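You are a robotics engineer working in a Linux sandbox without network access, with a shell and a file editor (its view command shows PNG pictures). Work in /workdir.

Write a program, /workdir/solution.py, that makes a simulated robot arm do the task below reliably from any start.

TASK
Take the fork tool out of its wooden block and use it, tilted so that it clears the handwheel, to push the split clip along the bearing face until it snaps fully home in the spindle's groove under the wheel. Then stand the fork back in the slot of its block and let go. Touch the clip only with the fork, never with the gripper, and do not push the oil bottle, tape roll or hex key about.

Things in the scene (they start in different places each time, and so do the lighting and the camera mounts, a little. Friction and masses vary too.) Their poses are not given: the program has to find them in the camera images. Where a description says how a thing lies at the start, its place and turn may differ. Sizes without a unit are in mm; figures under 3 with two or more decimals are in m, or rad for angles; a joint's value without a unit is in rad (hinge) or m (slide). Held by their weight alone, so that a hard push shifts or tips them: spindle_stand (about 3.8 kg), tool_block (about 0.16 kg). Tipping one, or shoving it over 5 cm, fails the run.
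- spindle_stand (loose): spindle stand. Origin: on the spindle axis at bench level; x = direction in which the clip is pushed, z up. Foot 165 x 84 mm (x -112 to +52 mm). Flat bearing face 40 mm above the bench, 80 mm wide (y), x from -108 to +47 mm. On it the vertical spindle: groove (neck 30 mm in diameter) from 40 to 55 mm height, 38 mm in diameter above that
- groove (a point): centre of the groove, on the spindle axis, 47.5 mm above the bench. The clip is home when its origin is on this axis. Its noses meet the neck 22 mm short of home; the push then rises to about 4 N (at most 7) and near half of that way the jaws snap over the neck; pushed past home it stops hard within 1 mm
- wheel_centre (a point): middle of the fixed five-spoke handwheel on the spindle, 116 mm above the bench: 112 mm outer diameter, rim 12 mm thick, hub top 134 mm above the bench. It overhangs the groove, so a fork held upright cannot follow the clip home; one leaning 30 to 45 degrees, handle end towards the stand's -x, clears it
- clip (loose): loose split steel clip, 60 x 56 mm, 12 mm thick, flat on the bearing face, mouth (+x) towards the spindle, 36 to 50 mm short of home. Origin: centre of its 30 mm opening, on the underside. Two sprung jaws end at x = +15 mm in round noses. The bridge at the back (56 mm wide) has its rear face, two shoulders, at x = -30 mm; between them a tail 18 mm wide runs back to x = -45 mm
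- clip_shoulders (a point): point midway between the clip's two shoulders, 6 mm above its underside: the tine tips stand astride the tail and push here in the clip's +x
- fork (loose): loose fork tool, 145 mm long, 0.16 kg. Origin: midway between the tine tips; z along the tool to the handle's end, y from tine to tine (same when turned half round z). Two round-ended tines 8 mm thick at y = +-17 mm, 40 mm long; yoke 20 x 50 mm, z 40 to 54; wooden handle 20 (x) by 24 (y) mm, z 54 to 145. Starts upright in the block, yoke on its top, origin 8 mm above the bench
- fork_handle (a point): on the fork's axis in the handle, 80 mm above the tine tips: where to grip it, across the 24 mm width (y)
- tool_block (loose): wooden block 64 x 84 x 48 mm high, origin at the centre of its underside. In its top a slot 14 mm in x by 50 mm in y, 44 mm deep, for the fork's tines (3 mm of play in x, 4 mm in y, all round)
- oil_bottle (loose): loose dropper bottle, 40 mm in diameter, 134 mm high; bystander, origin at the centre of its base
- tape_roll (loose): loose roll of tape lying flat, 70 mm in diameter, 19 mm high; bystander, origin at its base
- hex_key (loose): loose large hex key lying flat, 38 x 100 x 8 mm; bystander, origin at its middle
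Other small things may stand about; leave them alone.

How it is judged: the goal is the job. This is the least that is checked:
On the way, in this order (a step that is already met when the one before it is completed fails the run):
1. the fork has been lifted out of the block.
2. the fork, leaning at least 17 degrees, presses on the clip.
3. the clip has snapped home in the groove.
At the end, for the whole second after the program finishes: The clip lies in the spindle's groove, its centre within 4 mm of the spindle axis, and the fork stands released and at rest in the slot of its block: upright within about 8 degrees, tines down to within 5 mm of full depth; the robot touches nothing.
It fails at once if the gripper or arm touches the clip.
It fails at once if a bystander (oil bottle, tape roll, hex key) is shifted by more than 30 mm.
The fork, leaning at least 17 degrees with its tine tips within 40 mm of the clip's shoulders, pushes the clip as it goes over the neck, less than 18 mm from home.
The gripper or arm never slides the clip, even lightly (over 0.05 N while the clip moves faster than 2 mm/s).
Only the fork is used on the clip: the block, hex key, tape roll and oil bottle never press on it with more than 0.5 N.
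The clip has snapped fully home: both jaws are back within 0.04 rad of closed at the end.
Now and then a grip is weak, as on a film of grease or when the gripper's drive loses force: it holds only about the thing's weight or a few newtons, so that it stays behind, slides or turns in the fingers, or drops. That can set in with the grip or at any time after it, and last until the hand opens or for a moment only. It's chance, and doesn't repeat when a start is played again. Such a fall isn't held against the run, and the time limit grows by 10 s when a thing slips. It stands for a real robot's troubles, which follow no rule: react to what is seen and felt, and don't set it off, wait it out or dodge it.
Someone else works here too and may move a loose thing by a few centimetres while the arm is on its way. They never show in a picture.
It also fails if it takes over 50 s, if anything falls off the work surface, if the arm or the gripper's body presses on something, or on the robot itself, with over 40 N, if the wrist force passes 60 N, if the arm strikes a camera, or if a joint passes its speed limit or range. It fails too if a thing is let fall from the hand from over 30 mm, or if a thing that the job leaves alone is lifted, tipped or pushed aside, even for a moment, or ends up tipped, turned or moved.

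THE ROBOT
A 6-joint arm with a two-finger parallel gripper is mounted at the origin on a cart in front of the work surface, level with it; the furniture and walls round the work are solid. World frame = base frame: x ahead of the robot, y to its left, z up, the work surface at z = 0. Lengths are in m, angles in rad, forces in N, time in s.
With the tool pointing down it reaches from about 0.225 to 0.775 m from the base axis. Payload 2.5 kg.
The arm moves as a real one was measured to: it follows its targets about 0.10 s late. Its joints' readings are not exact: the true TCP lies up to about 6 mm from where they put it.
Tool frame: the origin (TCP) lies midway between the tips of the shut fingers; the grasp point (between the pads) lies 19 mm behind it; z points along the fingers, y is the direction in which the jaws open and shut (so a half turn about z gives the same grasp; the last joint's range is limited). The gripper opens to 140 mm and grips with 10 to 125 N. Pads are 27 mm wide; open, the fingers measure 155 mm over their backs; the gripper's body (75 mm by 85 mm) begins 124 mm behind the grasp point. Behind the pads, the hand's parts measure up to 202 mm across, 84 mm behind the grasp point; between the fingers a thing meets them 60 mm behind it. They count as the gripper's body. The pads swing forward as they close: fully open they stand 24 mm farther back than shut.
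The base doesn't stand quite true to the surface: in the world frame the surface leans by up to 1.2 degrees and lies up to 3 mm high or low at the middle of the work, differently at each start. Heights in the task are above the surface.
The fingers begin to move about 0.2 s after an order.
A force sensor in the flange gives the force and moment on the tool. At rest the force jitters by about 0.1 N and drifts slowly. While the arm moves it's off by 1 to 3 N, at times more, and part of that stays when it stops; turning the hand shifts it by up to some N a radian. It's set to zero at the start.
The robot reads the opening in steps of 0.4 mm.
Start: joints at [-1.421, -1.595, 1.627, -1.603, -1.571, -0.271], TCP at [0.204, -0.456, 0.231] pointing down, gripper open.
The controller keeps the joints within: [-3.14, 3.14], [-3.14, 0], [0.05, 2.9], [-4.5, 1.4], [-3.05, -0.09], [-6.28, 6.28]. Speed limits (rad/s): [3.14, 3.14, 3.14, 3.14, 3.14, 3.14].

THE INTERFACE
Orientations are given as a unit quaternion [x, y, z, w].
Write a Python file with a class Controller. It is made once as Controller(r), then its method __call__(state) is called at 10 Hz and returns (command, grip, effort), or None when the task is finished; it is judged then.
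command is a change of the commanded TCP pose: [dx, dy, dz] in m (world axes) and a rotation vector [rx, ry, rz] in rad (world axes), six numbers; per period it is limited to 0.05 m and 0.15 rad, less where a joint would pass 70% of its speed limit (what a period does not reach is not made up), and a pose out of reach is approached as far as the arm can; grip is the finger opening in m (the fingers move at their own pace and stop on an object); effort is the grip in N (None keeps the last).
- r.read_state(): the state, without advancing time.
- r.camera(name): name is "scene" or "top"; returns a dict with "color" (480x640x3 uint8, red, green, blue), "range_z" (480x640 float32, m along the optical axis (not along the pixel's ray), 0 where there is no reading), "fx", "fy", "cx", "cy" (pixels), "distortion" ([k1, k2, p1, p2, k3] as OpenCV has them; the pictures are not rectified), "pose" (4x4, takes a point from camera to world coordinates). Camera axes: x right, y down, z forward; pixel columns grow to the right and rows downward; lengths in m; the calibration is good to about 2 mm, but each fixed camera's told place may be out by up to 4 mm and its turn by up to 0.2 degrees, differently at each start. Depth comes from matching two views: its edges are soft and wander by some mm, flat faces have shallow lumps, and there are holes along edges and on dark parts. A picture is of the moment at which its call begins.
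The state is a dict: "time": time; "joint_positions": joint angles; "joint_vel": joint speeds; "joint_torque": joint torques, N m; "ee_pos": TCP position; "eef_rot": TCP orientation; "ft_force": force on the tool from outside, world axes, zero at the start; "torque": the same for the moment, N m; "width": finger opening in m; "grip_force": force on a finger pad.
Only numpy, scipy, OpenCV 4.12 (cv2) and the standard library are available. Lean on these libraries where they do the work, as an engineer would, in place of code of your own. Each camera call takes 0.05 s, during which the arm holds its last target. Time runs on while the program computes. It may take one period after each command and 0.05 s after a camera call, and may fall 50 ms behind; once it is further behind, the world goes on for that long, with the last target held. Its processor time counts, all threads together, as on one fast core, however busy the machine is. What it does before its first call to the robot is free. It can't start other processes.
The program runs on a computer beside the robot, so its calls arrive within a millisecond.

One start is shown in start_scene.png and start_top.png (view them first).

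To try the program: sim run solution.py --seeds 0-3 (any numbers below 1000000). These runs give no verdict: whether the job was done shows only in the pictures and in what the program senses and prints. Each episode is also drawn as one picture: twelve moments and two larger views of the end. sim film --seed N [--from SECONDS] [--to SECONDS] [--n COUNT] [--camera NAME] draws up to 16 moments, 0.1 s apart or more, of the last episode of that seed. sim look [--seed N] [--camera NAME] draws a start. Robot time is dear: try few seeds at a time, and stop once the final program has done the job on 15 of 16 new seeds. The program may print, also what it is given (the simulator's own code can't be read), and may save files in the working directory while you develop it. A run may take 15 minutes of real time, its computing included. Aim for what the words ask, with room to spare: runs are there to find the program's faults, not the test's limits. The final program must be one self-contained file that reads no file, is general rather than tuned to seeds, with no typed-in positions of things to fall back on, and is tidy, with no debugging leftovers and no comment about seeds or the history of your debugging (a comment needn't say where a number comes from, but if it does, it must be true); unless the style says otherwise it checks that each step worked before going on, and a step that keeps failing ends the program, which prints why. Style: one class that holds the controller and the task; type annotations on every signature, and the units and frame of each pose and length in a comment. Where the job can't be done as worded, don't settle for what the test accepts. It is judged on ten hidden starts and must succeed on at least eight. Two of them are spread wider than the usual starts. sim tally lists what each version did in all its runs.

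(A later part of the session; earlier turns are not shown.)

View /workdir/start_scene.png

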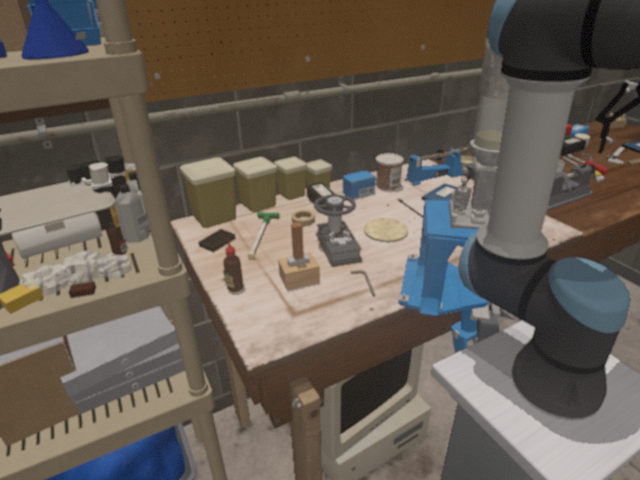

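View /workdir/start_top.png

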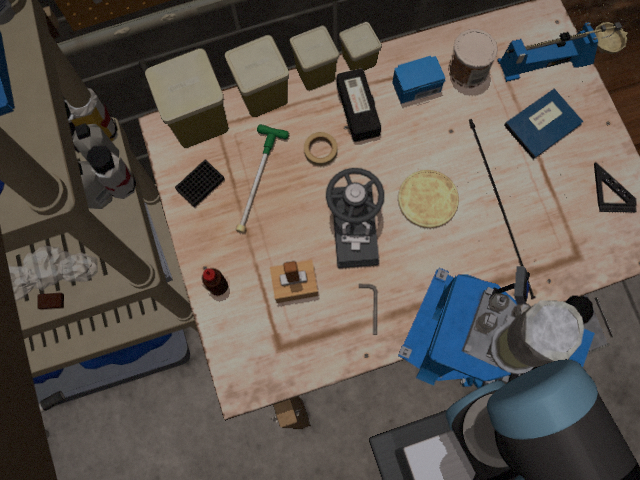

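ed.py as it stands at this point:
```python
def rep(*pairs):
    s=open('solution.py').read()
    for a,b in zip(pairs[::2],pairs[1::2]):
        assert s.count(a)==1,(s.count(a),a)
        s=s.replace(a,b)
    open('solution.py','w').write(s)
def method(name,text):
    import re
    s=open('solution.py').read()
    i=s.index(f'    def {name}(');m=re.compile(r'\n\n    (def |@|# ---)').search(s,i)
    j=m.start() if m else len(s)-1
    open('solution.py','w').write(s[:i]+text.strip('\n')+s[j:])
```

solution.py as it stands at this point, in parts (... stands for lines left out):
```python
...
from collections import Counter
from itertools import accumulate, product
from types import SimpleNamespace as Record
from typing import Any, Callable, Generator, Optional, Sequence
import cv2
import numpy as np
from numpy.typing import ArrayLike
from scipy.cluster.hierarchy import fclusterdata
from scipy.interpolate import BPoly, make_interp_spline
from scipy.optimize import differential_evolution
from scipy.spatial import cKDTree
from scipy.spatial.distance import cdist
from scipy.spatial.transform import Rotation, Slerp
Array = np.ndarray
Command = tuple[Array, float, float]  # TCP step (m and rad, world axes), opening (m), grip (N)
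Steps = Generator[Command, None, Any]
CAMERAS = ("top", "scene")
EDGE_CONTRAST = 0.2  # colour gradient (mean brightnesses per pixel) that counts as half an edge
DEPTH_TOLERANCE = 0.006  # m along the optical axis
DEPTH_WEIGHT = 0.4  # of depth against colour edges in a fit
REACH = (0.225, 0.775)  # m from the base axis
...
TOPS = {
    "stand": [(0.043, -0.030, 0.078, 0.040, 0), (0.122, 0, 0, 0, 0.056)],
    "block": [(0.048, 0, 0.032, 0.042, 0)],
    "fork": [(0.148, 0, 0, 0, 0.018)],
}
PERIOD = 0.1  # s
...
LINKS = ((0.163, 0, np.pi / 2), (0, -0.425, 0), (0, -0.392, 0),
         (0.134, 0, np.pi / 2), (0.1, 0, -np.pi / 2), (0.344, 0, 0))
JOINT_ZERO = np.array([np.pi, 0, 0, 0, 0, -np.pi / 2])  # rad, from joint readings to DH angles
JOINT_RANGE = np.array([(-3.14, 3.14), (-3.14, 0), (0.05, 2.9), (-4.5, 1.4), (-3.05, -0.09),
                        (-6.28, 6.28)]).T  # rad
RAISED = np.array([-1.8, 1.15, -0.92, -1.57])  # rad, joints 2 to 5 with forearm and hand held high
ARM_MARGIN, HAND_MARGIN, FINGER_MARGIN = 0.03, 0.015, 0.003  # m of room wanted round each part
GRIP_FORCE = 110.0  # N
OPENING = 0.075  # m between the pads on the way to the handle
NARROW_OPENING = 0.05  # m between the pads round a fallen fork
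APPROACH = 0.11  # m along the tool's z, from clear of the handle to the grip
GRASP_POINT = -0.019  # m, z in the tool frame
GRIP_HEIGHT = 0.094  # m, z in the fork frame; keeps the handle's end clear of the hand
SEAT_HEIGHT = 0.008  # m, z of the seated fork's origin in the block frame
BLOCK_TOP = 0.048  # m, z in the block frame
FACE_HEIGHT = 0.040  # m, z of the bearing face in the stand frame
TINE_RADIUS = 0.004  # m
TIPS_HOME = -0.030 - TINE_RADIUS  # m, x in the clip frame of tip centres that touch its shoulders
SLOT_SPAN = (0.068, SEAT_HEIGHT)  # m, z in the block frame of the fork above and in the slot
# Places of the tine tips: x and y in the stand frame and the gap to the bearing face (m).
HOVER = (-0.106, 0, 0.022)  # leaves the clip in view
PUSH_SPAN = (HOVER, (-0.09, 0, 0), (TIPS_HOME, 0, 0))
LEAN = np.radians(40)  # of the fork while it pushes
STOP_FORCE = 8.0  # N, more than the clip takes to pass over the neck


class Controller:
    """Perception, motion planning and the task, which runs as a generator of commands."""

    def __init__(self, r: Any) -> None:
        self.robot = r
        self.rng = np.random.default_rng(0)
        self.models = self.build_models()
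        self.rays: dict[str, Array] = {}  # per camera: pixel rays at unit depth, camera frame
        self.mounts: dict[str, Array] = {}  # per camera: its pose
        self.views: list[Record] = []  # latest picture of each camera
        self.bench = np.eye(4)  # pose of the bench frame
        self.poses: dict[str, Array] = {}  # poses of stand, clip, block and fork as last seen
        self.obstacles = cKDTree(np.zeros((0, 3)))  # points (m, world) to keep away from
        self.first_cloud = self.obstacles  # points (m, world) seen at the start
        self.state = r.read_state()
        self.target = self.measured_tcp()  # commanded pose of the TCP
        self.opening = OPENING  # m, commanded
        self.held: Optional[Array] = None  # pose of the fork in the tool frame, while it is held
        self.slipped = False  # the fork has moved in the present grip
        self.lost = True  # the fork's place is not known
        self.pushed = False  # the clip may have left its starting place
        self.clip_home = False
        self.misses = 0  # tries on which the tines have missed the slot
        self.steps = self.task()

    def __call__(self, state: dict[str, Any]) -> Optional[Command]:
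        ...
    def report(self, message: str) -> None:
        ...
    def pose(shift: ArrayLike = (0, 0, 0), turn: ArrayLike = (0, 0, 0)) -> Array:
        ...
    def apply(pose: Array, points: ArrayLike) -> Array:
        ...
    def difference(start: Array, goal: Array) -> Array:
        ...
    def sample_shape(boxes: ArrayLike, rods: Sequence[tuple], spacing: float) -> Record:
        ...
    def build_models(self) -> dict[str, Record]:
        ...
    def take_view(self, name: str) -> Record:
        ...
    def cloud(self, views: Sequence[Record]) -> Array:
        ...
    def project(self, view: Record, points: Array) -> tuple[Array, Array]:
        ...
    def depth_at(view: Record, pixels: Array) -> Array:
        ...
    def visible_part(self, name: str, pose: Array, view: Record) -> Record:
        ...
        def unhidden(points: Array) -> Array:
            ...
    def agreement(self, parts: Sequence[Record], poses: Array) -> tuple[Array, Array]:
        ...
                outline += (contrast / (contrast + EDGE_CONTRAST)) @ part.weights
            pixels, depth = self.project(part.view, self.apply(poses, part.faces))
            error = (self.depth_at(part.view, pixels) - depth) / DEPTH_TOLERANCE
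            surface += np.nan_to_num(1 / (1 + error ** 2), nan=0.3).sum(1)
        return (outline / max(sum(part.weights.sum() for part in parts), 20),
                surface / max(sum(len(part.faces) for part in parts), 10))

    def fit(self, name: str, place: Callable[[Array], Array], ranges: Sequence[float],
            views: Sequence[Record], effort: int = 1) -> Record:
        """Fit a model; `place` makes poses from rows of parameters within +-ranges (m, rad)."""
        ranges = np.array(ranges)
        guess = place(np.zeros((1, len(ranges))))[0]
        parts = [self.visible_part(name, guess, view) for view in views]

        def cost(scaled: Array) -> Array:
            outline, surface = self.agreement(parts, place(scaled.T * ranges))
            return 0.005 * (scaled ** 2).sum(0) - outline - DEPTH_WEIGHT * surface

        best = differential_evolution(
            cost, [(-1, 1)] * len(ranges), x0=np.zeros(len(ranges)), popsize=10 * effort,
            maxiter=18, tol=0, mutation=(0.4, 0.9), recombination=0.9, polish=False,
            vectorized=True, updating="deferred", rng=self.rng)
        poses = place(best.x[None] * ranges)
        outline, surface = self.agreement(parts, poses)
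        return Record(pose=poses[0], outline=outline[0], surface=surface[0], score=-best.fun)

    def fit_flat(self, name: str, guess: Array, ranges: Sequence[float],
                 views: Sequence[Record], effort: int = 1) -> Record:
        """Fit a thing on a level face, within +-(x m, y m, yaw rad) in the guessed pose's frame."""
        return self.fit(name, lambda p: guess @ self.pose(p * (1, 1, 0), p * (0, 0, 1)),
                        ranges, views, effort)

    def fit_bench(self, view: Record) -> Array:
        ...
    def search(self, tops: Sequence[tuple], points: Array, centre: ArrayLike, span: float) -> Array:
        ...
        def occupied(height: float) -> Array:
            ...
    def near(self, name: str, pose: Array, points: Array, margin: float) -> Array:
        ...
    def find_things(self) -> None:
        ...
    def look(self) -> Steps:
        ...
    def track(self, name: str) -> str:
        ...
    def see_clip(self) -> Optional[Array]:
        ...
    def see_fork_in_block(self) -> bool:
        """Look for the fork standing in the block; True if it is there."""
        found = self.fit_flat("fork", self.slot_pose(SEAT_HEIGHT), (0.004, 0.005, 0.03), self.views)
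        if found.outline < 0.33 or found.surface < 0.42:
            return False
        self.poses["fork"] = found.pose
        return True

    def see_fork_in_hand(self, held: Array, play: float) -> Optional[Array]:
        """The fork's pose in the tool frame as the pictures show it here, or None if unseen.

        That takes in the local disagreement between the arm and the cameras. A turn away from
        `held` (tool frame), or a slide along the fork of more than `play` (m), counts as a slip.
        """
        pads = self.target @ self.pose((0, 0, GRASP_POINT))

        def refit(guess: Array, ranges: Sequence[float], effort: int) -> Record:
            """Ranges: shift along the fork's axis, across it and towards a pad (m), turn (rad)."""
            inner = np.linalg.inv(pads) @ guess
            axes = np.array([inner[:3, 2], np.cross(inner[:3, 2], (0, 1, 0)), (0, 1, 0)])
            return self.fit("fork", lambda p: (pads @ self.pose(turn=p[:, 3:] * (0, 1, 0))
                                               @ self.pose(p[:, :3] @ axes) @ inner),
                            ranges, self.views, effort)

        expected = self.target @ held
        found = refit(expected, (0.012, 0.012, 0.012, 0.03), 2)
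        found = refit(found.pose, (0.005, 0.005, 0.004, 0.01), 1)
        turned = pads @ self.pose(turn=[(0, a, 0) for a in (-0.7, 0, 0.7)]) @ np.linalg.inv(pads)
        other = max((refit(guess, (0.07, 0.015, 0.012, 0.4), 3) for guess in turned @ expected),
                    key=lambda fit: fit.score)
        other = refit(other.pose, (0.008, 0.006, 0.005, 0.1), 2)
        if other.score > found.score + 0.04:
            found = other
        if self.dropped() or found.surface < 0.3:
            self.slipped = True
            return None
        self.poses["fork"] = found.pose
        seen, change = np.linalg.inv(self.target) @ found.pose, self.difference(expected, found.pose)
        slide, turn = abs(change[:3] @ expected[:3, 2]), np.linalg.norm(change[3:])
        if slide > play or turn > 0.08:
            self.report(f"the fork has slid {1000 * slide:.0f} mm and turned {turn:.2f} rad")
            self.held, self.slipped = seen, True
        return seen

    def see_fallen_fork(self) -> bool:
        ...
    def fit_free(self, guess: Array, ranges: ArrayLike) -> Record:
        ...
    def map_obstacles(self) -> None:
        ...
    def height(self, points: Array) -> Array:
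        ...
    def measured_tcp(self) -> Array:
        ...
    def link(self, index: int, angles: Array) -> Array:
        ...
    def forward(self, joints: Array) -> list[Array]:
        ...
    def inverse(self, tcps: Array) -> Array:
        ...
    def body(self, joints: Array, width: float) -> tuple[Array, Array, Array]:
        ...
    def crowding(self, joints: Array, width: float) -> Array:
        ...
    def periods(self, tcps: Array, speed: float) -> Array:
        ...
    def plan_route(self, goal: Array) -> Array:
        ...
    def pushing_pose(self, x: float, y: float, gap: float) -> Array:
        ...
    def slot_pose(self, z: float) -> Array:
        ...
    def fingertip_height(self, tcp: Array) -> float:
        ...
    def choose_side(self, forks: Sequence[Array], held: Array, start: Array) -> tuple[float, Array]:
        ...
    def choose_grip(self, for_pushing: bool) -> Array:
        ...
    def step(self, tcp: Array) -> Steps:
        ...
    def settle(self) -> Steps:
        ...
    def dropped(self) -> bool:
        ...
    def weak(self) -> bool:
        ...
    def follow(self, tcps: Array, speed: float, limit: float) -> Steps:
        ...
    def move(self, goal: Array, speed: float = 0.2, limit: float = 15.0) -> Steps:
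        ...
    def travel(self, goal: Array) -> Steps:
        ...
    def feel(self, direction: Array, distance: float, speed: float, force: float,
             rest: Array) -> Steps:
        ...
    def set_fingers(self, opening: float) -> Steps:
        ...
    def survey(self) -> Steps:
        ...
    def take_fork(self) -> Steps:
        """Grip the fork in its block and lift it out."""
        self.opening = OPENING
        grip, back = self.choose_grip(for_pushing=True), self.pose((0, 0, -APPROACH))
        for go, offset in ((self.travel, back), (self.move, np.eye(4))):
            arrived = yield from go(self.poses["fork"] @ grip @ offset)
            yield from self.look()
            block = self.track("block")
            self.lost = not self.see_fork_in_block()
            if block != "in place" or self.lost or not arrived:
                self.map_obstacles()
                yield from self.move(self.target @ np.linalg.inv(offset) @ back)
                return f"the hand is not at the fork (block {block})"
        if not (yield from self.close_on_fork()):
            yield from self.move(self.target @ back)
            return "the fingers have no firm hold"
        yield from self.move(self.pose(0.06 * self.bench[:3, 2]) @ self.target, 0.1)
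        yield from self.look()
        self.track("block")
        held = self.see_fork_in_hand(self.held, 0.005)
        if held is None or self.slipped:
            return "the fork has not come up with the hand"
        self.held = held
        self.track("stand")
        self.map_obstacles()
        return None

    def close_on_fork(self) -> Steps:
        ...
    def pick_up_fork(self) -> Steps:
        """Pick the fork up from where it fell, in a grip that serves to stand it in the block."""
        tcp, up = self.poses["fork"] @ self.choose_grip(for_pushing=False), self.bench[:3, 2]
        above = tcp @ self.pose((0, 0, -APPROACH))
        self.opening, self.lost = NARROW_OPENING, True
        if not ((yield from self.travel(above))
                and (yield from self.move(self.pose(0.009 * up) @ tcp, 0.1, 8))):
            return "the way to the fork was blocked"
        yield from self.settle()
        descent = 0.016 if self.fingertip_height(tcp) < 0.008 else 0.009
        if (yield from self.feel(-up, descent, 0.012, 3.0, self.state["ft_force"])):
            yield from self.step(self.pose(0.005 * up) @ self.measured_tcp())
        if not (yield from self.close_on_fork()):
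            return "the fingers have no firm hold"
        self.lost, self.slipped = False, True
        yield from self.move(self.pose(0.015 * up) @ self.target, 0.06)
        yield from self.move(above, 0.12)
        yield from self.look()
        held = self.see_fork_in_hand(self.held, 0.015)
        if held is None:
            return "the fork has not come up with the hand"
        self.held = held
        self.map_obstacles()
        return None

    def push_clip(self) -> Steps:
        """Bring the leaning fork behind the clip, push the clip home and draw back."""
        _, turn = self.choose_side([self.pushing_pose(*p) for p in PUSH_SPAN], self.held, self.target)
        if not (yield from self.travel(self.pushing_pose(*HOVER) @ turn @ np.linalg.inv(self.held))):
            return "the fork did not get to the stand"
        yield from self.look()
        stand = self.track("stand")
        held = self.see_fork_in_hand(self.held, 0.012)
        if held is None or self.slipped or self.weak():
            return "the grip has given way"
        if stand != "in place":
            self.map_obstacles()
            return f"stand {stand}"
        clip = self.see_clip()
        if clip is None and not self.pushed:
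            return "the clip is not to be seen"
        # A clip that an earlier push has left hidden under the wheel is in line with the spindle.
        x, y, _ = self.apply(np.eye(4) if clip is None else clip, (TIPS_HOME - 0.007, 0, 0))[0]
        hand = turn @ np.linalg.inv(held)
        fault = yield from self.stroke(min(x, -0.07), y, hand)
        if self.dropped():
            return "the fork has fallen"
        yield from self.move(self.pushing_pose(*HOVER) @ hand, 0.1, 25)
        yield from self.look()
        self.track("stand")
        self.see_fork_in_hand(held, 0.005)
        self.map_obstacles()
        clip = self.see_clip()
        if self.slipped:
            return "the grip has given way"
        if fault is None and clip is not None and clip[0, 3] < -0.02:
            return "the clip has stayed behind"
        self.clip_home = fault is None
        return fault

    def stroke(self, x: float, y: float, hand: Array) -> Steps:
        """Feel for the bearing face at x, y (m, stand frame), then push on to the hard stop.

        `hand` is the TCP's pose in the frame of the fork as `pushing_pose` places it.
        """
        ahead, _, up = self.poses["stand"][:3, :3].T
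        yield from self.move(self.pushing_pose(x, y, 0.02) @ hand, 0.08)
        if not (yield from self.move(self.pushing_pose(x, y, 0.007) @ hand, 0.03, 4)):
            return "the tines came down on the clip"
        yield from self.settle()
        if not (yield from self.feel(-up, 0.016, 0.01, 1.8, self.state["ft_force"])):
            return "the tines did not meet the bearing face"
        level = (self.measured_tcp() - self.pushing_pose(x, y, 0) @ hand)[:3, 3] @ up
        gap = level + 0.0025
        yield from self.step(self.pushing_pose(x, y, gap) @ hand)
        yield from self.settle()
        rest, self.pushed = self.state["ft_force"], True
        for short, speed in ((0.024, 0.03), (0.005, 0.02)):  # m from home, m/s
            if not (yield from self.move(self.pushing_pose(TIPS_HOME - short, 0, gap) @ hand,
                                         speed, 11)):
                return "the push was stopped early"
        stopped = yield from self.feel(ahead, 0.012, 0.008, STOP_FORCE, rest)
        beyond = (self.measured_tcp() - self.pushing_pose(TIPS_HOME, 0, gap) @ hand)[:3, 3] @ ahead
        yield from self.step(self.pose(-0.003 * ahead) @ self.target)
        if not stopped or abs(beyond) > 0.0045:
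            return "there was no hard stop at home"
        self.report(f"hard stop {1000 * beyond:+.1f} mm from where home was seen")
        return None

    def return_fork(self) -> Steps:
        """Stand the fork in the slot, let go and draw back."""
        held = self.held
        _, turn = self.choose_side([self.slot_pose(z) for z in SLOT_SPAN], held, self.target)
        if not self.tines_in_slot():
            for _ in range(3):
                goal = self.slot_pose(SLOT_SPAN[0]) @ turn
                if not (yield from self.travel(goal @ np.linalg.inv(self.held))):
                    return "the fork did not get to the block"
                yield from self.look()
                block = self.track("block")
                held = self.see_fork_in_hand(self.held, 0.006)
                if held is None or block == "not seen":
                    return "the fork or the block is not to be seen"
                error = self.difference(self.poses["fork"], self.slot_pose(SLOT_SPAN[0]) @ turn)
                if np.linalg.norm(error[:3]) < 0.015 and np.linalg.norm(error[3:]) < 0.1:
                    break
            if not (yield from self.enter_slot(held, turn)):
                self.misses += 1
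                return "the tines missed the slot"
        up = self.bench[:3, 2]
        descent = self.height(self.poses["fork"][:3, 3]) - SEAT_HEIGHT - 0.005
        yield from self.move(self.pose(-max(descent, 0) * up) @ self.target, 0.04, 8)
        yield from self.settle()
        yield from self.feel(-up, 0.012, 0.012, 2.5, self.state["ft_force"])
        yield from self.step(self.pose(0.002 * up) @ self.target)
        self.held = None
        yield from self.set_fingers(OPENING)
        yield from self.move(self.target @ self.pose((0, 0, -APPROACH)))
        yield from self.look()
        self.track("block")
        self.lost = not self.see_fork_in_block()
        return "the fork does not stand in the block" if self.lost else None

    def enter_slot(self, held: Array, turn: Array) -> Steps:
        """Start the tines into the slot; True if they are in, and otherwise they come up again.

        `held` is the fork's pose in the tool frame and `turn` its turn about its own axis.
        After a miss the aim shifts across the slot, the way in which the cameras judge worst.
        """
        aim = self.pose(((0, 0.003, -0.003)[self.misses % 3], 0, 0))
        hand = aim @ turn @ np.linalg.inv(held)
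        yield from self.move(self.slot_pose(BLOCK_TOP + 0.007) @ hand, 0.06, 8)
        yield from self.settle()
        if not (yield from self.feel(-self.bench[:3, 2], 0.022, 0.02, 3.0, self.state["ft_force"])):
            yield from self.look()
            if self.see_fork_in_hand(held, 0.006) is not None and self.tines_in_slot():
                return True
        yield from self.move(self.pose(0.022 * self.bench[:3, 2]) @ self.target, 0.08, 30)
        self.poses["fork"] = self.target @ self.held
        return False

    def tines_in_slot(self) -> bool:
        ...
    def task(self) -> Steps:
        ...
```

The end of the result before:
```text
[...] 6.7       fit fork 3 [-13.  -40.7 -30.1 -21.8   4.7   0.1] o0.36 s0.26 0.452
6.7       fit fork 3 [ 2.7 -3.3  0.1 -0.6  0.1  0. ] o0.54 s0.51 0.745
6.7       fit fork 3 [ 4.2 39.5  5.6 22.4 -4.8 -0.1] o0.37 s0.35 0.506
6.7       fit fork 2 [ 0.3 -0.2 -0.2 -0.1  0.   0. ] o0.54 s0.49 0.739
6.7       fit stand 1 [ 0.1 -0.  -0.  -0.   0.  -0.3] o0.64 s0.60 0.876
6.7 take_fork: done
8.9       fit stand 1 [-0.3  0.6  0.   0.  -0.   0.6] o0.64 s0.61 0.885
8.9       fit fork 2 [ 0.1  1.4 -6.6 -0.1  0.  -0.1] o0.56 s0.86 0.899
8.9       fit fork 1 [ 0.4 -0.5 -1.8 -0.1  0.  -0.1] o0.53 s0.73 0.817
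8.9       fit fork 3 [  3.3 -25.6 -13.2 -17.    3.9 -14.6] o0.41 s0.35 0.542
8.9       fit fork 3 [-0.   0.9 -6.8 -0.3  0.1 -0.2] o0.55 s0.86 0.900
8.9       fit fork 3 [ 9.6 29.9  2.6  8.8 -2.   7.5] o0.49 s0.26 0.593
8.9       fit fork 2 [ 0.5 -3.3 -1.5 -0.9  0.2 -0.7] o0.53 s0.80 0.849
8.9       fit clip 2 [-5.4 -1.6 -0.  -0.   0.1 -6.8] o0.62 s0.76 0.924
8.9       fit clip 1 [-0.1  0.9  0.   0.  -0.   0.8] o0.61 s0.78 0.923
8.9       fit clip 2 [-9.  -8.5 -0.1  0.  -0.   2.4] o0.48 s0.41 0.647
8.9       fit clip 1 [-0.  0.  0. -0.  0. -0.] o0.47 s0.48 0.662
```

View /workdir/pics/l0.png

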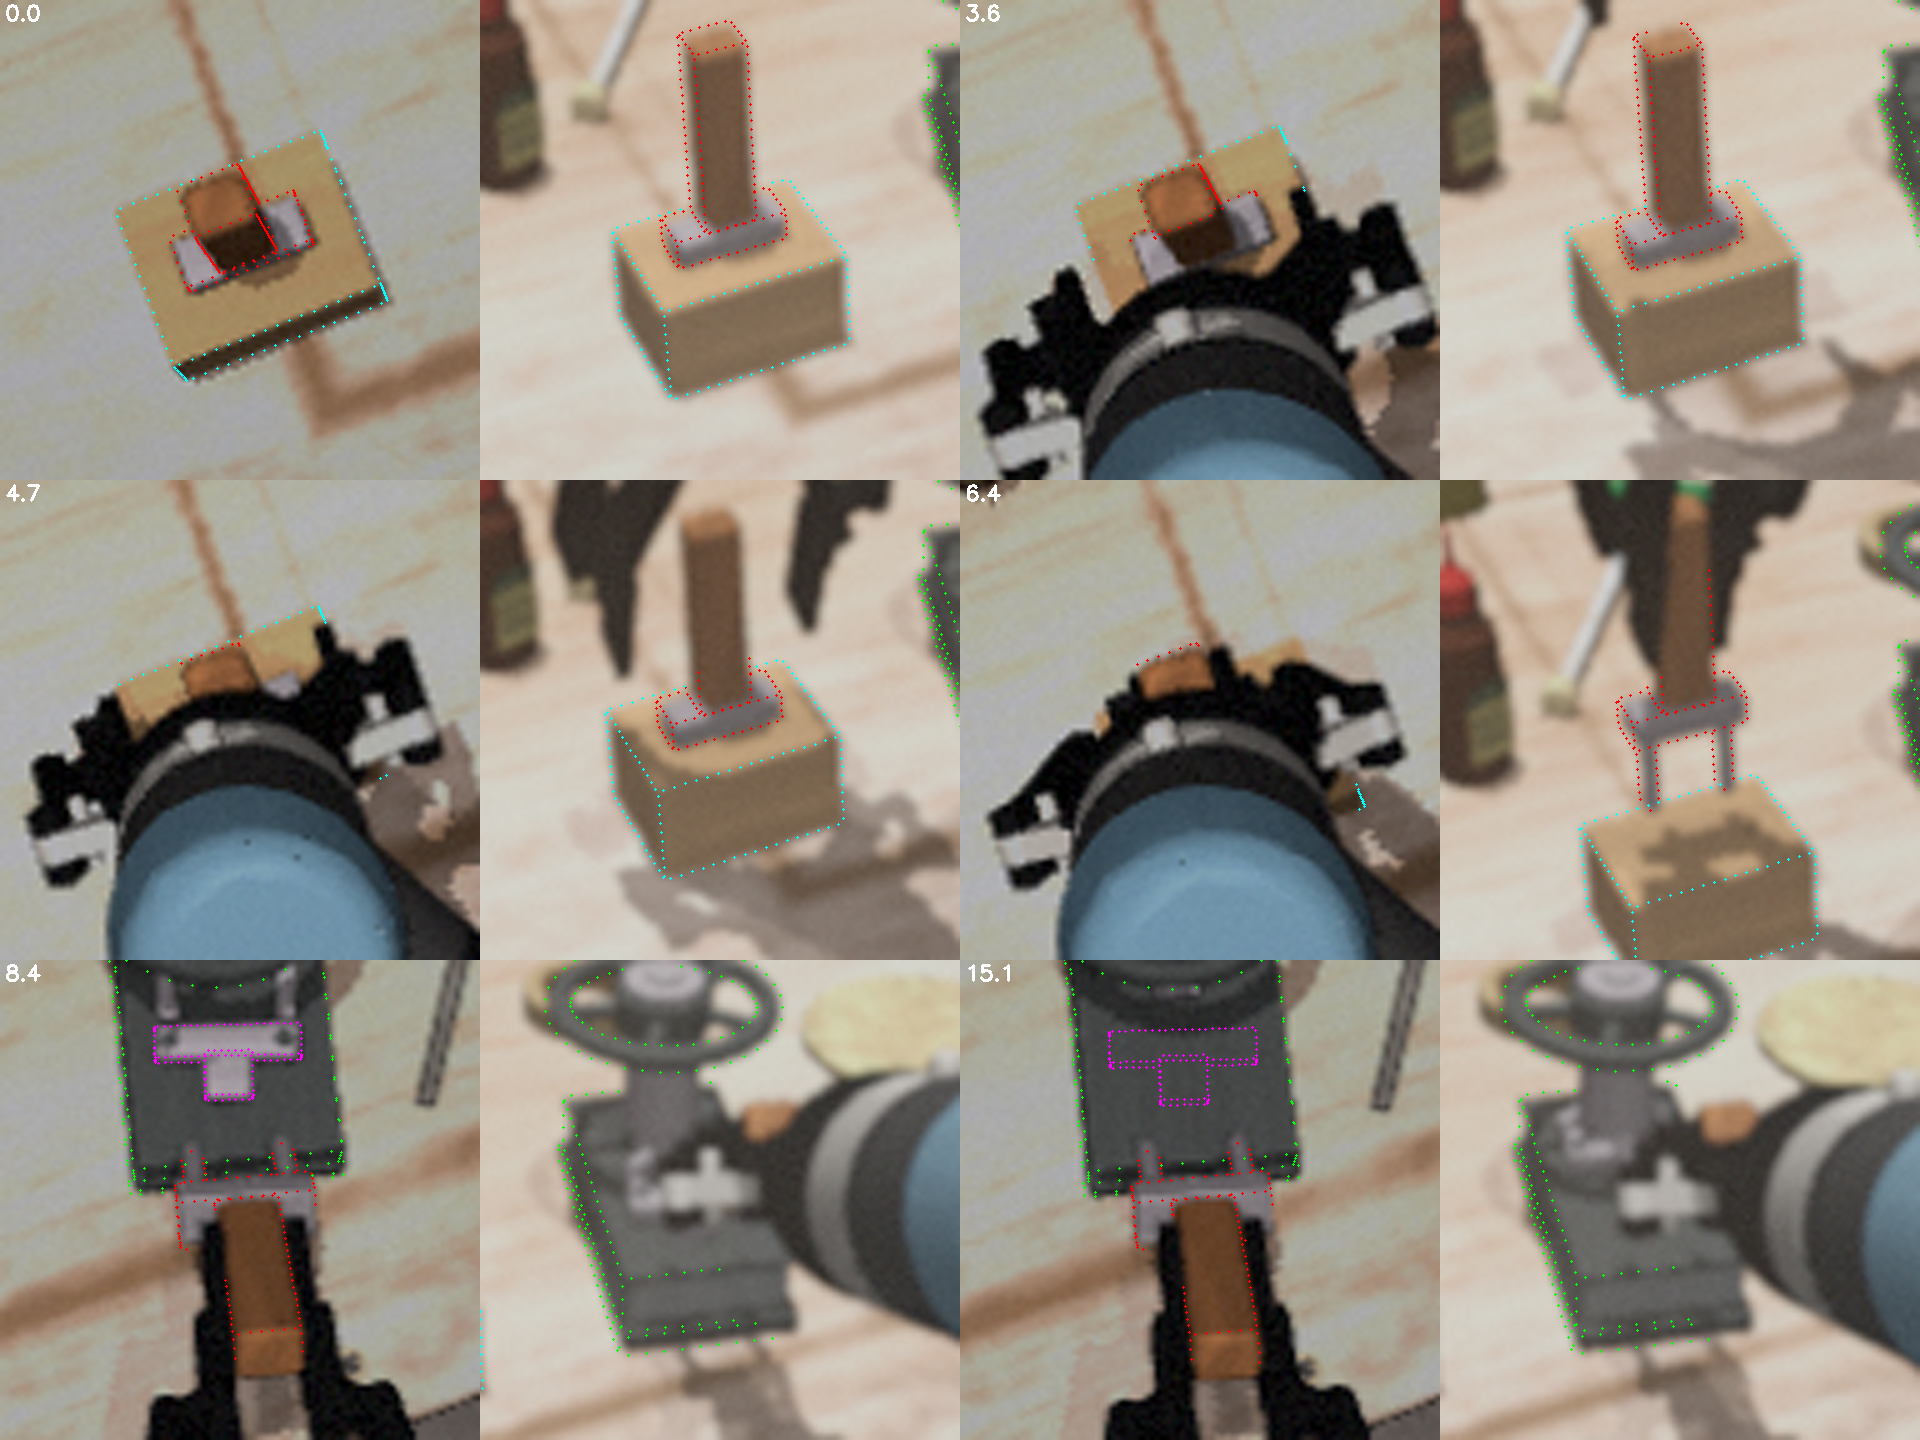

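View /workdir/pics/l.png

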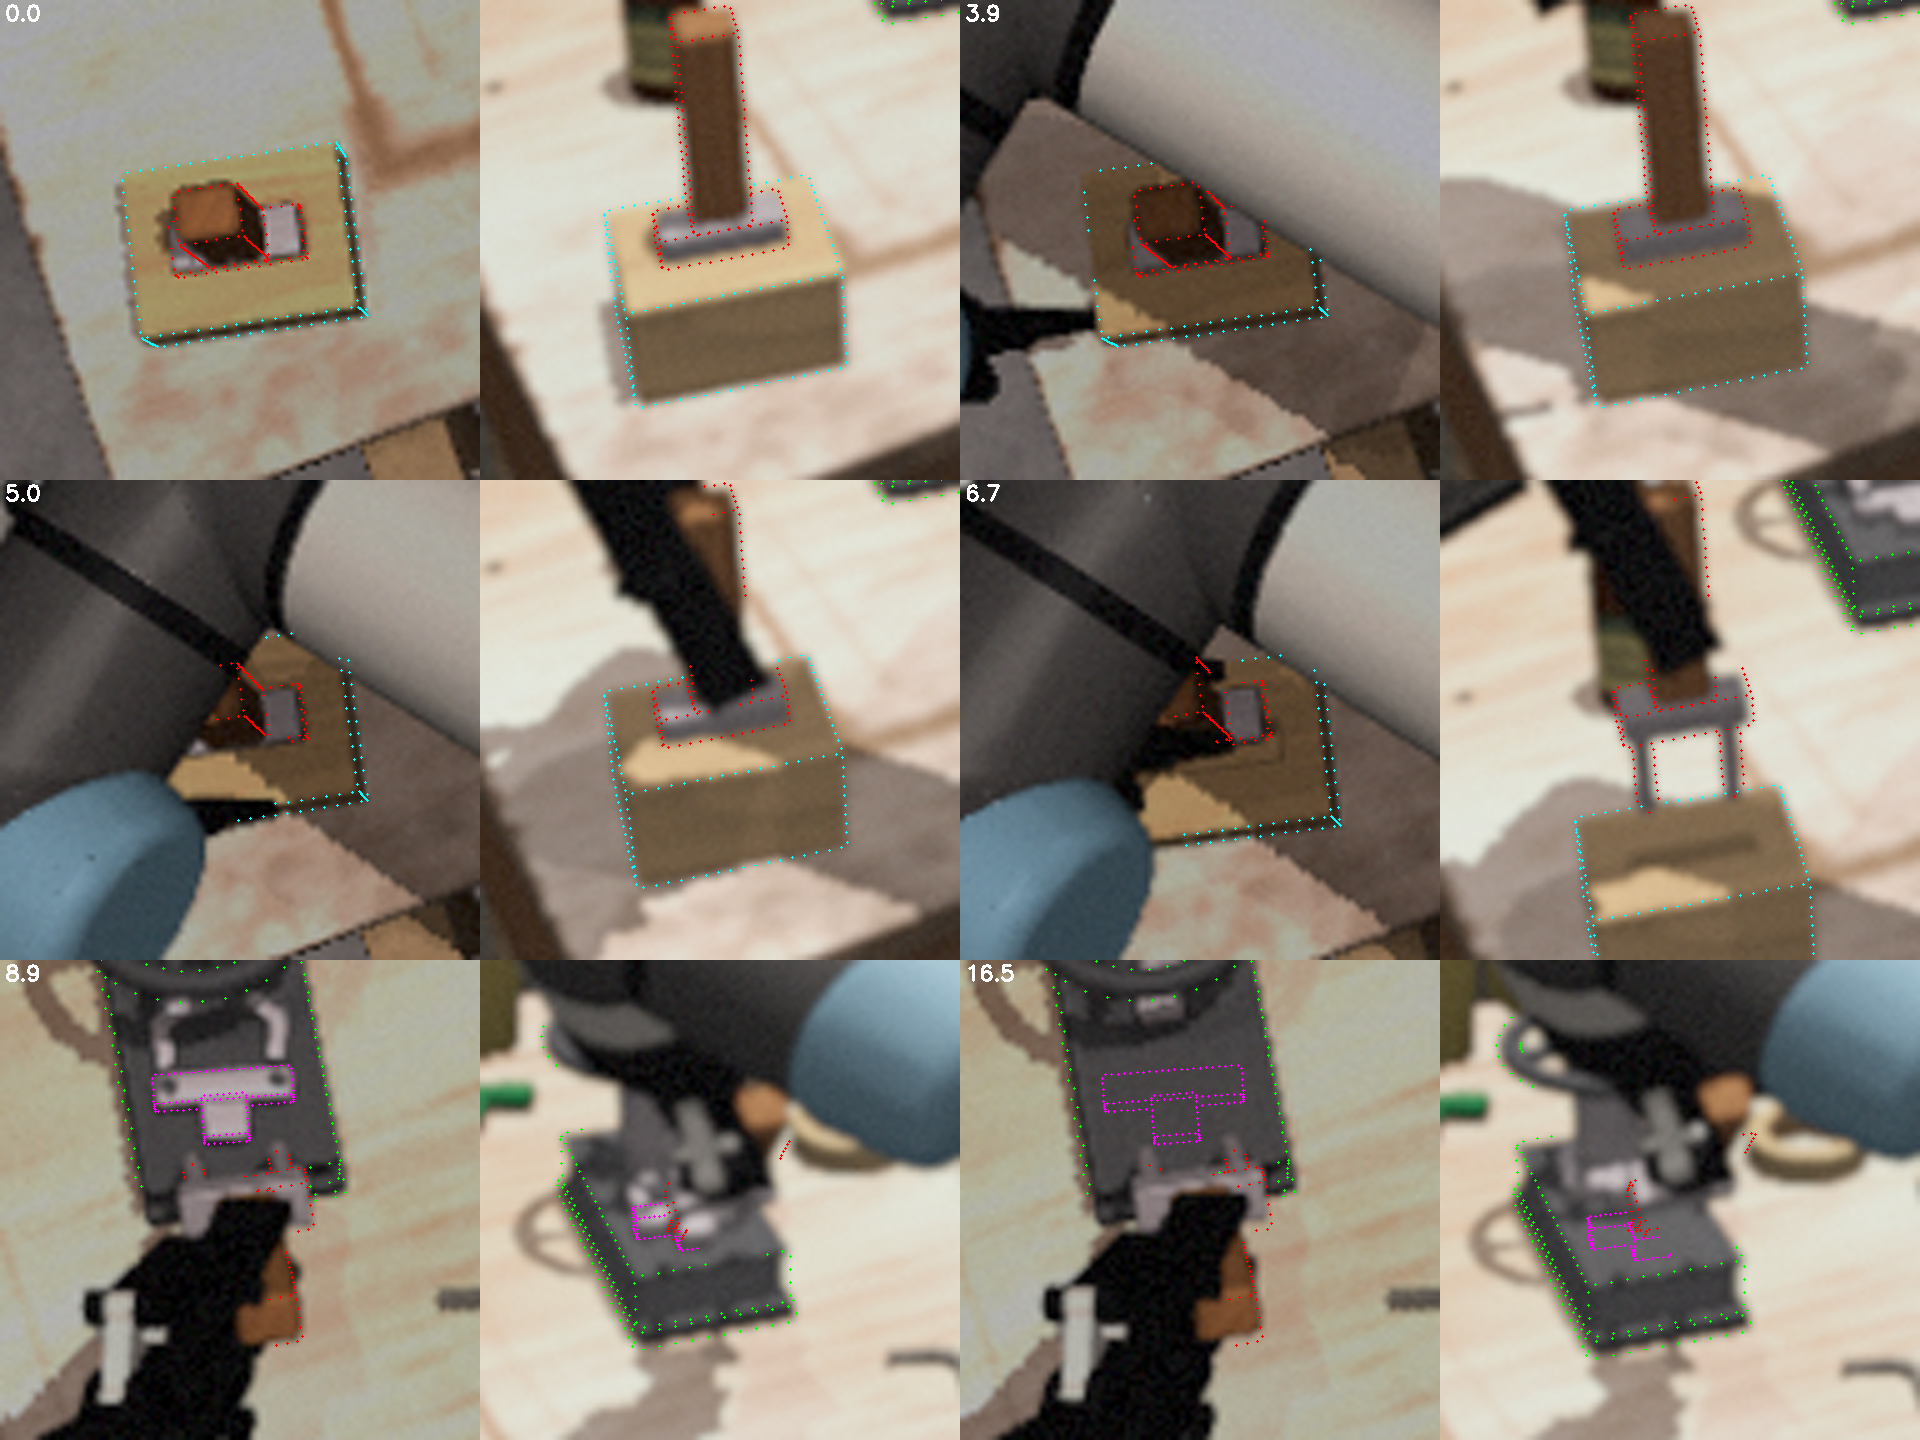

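```bash
cd /workdir; export OMP_NUM_THREADS=1 OPENBLAS_NUM_THREADS=1; python3 - <<'E'
from ed import *
method('see_fork_in_hand','''
    def see_fork_in_hand(self, held: Array, leaning: bool = False) -> Optional[Array]:
        """The fork's pose in the tool frame as the pictures show it here, or None if unseen.

        Close to `held` (tool frame) that is the local disagreement between arm and cameras;
        farther off it is a slip. A leaning fork is seen only from above, where depth reads it
        low, so its height is then mostly left as the arm has it.
        """
        pads = self.apply(self.target, (0, 0, GRASP_POINT))[0]
        pivot = self.target[:3, 1]

        def turned(angles: Array, fork: Array) -> Array:
            return self.pose(pads, angles * pivot) @ self.pose(-pads) @ fork

        def refit(guess: Array, axes: ArrayLike, ranges: ArrayLike, effort: int) -> Record:
            """Ranges: shifts (m) along three axes (world), then the turn (rad) between the pads."""
            return self.fit("fork", lambda p: turned(p[:, 3:], self.pose(p[:, :3] @ axes) @ guess),
                            ranges, self.views, effort)

        expected = self.target @ held
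        ranges = np.array((0.011, 0.011, 0.003 if leaning else 0.008, 0.03))
        found = refit(refit(expected, np.eye(3), ranges, 2).pose, np.eye(3), ranges / 3, 1)
        far = max((refit(guess, (guess[:3, 2], np.cross(guess[:3, 2], pivot), pivot),
                         (0.07, 0.015, 0.012, 0.4), 3)
                   for guess in turned(np.c_[[-0.7, 0, 0.7]], expected)), key=lambda fit: fit.score)
        far = refit(far.pose, np.eye(3), (0.007, 0.007, 0.007, 0.1), 2)
        change = self.difference(found.pose, far.pose)
        slipped = far.score > found.score + 0.04 and (
            np.linalg.norm(change[:3]) > (0.016 if leaning else 0.004)
            or np.linalg.norm(change[3:]) > 0.08)
        if slipped:
            found = far
        if self.dropped() or found.surface < 0.2 or found.outline < 0.3:
            self.slipped = True
            return None
        self.poses["fork"] = found.pose
        seen, change = np.linalg.inv(self.target) @ found.pose, self.difference(expected, found.pose)
        if slipped or abs(change[2]) > 0.005:
            self.report(f"the fork has slipped, its tips by {1000 * np.linalg.norm(change[:3]):.0f} mm")
            self.held, self.slipped = seen, True
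        return seen
''')
method('push_clip','''
    def push_clip(self) -> Steps:
        """Bring the leaning fork behind the clip, push the clip home and draw back."""
        _, turn = self.choose_side([self.pushing_pose(*p) for p in PUSH_SPAN], self.held, self.target)
        if not (yield from self.travel(self.pushing_pose(*HOVER) @ turn @ np.linalg.inv(self.held))):
            return "the fork did not get to the stand"
        yield from self.look()
        stand = self.track("stand")
        held = self.see_fork_in_hand(self.held, leaning=True)
        if self.slipped or self.weak():
            return "the grip has given way"
        if stand != "in place":
            self.map_obstacles()
            return f"stand {stand}"
        clip = self.see_clip()
        if clip is None and not self.strokes:
            return "the clip is not to be seen"
        # A clip that an earlier push has left hidden under the wheel is in line with the spindle.
        x, y, _ = self.apply(np.eye(4) if clip is None else clip, (TIPS_HOME - 0.007, 0, 0))[0]
        hand = turn @ np.linalg.inv(held)
        self.strokes += 1
        fault = yield from self.stroke(min(x, -0.07), y, hand)
        if not (yield from self.move(self.pushing_pose(*HOVER) @ hand, 0.1, 25)):
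            return "the fork did not come away"
        yield from self.look()
        before = self.poses["stand"]
        self.track("stand")
        self.shoved += np.linalg.norm(self.difference(before, self.poses["stand"])[:3])
        after = self.see_fork_in_hand(held, leaning=True)
        self.map_obstacles()
        if self.slipped or np.linalg.norm((self.target @ (after - held))[:2, 3]) > 0.004:
            self.slipped = True
            return "the grip has given way"
        self.clip_home = fault is None
        if fault and self.shoved > 0.025:
            raise RuntimeError("the stand slides before the clip does")
        self.slipped = fault is not None and self.strokes % 2 == 0  # two failures: distrust the grip
        return fault
''')
method('stroke','''
    def stroke(self, x: float, y: float, hand: Array) -> Steps:
        """Feel for the bearing face at x, y (m, stand frame), then push on to the hard stop.

        `hand` is the TCP's pose in the frame of the fork as `pushing_pose` places it.
        """
        ahead, _, up = self.poses["stand"][:3, :3].T
        yield from self.move(self.pushing_pose(x, y, 0.02) @ hand, 0.08, 6)
        yield from self.move(self.pushing_pose(x, y, 0.006) @ hand, 0.03, 3)
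        yield from self.settle()
        if not (yield from self.feel(-up, 0.018, 0.01, 1.8, self.state["ft_force"])):
            return "the tines did not meet the bearing face"
        # The error in height that the touch shows lies along the top camera's line of sight.
        level = (self.measured_tcp() - self.pushing_pose(x, y, 0) @ hand)[:3, 3] @ up
        sight = self.mounts["top"][:3, 3] - self.pushing_pose(x, y, 0)[:3, 3]
        correction = self.pose(level * sight / (sight @ up))

        def tcp_at(tips_x: float, tips_y: float) -> Array:
            return correction @ self.pushing_pose(tips_x, tips_y, PUSH_GAP) @ hand

        yield from self.step(tcp_at(x, y))
        yield from self.settle()
        rest = self.state["ft_force"]
        for short, speed in ((0.024, 0.03), (0.004, 0.02)):  # m from home, m/s
            if not (yield from self.move(tcp_at(TIPS_HOME - short, 0), speed, 10)):
                return "the push was stopped early"
        stopped = yield from self.feel(ahead, 0.011, 0.008, STOP_FORCE, rest)
        beyond = (self.measured_tcp() - tcp_at(TIPS_HOME, 0))[:3, 3] @ ahead
        yield from self.step(self.pose(-0.003 * ahead) @ self.target)
        if not stopped or abs(beyond) > 0.005:
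            return "there was no hard stop at home"
        self.report(f"hard stop {1000 * beyond:+.1f} mm from where home was seen")
        return None
''')
rep('STOP_FORCE = 8.0  # N, more than the clip takes to pass over the neck',
'PUSH_GAP = 0.0025  # m between tines and bearing face during the push\nSTOP_FORCE = 3.5  # N; once over the neck the clip runs free, and much more can slide the stand',
'        self.pushed = False  # the clip may have left its starting place\n','        self.strokes = 0  # pushes begun\n        self.shoved = 0.0  # m by which the pushes have shifted the stand\n',
'self.see_fork_in_hand(self.held, 0.005)','self.see_fork_in_hand(self.held)',
'self.see_fork_in_hand(self.held, 0.015)','self.see_fork_in_hand(self.held, leaning=True)',
'self.see_fork_in_hand(self.held, 0.006)','self.see_fork_in_hand(self.held)',
'self.see_fork_in_hand(held, 0.006)','self.see_fork_in_hand(held)',
'''ranges: Sequence[float],
            views: Sequence[Record], effort''','''ranges: ArrayLike,
            views: Sequence[Record], effort''')
E
cat >> dbgtail.py <<'E'
    def feel(s,d,dist,*a):
        p=s.target[:3,3].copy();r=yield from Base.feel(s,d,dist,*a);print(f"      feel {r} {1e3*(s.state['ee_pos']-p)@d:.1f}/{dist*1e3:.0f}");return r
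E
cat solution.py dbgtail.py > dbg.py; sim run dbg.py --seeds 4-5;  sim run dbg.py --seeds 7-12
```

```text
seed 4: ran (23.57 s, 2.17 s of it while the program computed)
  peaks (forces smoothed over 0.04 s; joint_speed as a share of its limit): {'wrist_N': 7.13, 'joint_speed': 0.51}
  printed:
       grip y [-0.  1.  0.] z [-0.34 -0.   -0.94]
      6.5 s  take_fork: done
          feel True 5.9/18
          feel True 3.9/11
     13.6 s  hard stop -0.1 mm from where home was seen
     14.7 s  push_clip: done
          feel False 20.4/22
          feel True 4.8/12
     22.1 s  return_fork: done
     22.1 s  the clip is home and the fork stands in its block
    log dc06b6
seed 5: ran (24.54 s, 2.54 s of it while the program computed)
  peaks (forces smoothed over 0.04 s; joint_speed as a share of its limit): {'wrist_N': 8.46, 'joint_speed': 0.42}
  printed:
       grip y [-1.  0. -0.] z [-0.   -0.34 -0.94]
      6.7 s  take_fork: done
          feel True 8.0/18
          feel True 3.7/11
     14.5 s  hard stop -0.3 mm from where home was seen
     15.6 s  push_clip: done
          feel False 20.4/22
          feel True 3.8/12
     23.1 s  return_fork: done
     23.1 s  the clip is home and the fork stands in its block
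    log b4accf
seed 4 drawn, picture: /workdir/pics/film_28_4.png
seed 5 drawn, picture: /workdir/pics/film_28_5.png
2 run
seed 7: ran (24.7 s, 2.8 s of it while the program computed)
  peaks (forces smoothed over 0.04 s; joint_speed as a share of its limit): {'wrist_N': 10.22, 'joint_speed': 0.51}
  printed:
       grip y [-0. -1.  0.] z [ 0.57 -0.   -0.82]
      6.8 s  take_fork: done
          feel True 4.1/18
          feel True 4.7/11
     14.4 s  hard stop +0.7 mm from where home was seen
     15.5 s  push_clip: done
          feel False 20.5/22
          feel True 4.4/12
     23.3 s  return_fork: done
     23.3 s  the clip is home and the fork stands in its block
    log f75d6e
seed 8: ran (25.66 s, 2.76 s of it while the program computed)
  peaks (forces smoothed over 0.04 s; joint_speed as a share of its limit): {'wrist_N': 16.3, 'joint_speed': 0.43}
  printed:
       grip y [-1.  0. -0.] z [-0.   -0.57 -0.82]
      7.0 s  take_fork: done
          feel True 7.8/18
          feel True 4.5/11
     15.2 s  hard stop +0.5 mm from where home was seen
     16.3 s  push_clip: done
          feel False 20.4/22
          feel True 5.7/12
     24.3 s  return_fork: done
     24.3 s  the clip is home and the fork stands in its block
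    log 31b5b8
seed 9: ran (24.23 s, 2.83 s of it while the program computed)
  peaks (forces smoothed over 0.04 s; joint_speed as a share of its limit): {'wrist_N': 14.66, 'joint_speed': 0.49}
  printed:
       grip y [-1.  0.  0.] z [-0.   -0.34 -0.94]
      6.6 s  take_fork: done
          feel True 7.2/18
          feel True 3.6/11
     14.2 s  hard stop -0.4 mm from where home was seen
     15.3 s  push_clip: done
          feel False 20.4/22
          feel True 4.5/12
     22.8 s  return_fork: done
     22.8 s  the clip is home and the fork stands in its block
    log df5daa
seed 10: ran (24.37 s, 2.87 s of it while the program computed)
  peaks (forces smoothed over 0.04 s; joint_speed as a share of its limit): {'wrist_N': 12.5, 'joint_speed': 0.5}
  printed:
       grip y [-0. -1. -0.] z [ 0.34 -0.   -0.94]
      6.8 s  take_fork: done
          feel True 5.9/18
          feel True 4.6/11
     14.3 s  hard stop +0.6 mm from where home was seen
     15.4 s  push_clip: done
          feel False 20.4/22
          feel True 4.4/12
     22.9 s  return_fork: done
     22.9 s  the clip is home and the fork stands in its block
    log 8cff53
seed 11: ran (34.99 s, 4.29 s of it while the program computed)
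  peaks (forces smoothed over 0.04 s; joint_speed as a share of its limit): {'wrist_N': 9.97, 'joint_speed': 0.37}
  printed:
       grip y [-0.  1. -0.] z [-0.34  0.   -0.94]
      6.7 s  the fork has slipped, its tips by 7 mm
      6.7 s  take_fork: the fork has not come up with the hand
          feel False 20.5/22
          feel True 5.5/12
     13.1 s  return_fork: done
       grip y [-0.  1.  0.] z [-0.34  0.   -0.94]
     16.6 s  take_fork: done
          feel True 6.1/18
          feel True 3.9/11
     24.5 s  hard stop -0.1 mm from where home was seen
     25.7 s  push_clip: done
          feel False 20.5/22
          feel True 4.9/12
     33.5 s  return_fork: done
     33.5 s  the clip is home and the fork stands in its block
    log bb7ba8
seed 12: ran (23.35 s, 2.25 s of it while the program computed)
  peaks (forces smoothed over 0.04 s; joint_speed as a share of its limit): {'wrist_N': 7.5, 'joint_speed': 0.48}
  printed:
       grip y [0. 1. 0.] z [-0.34 -0.   -0.94]
      6.5 s  take_fork: done
          feel True 3.0/18
          feel True 6.2/11
     13.8 s  hard stop +2.2 mm from where home was seen
     14.9 s  push_clip: done
          feel False 20.4/22
          feel True 3.6/12
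     21.9 s  return_fork: done
     21.9 s  the clip is home and the fork stands in its block
    log b8222f
seed 7 drawn, picture: /workdir/pics/film_34_7.png
seed 8 drawn, picture: /workdir/pics/film_34_8.png
seed 9 drawn, picture: /workdir/pics/film_34_9.png
seed 10 drawn, picture: /workdir/pics/film_34_10.png
seed 11 drawn, picture: /workdir/pics/film_34_11.png
seed 12 drawn, picture: /workdir/pics/film_34_12.png
6 run
```

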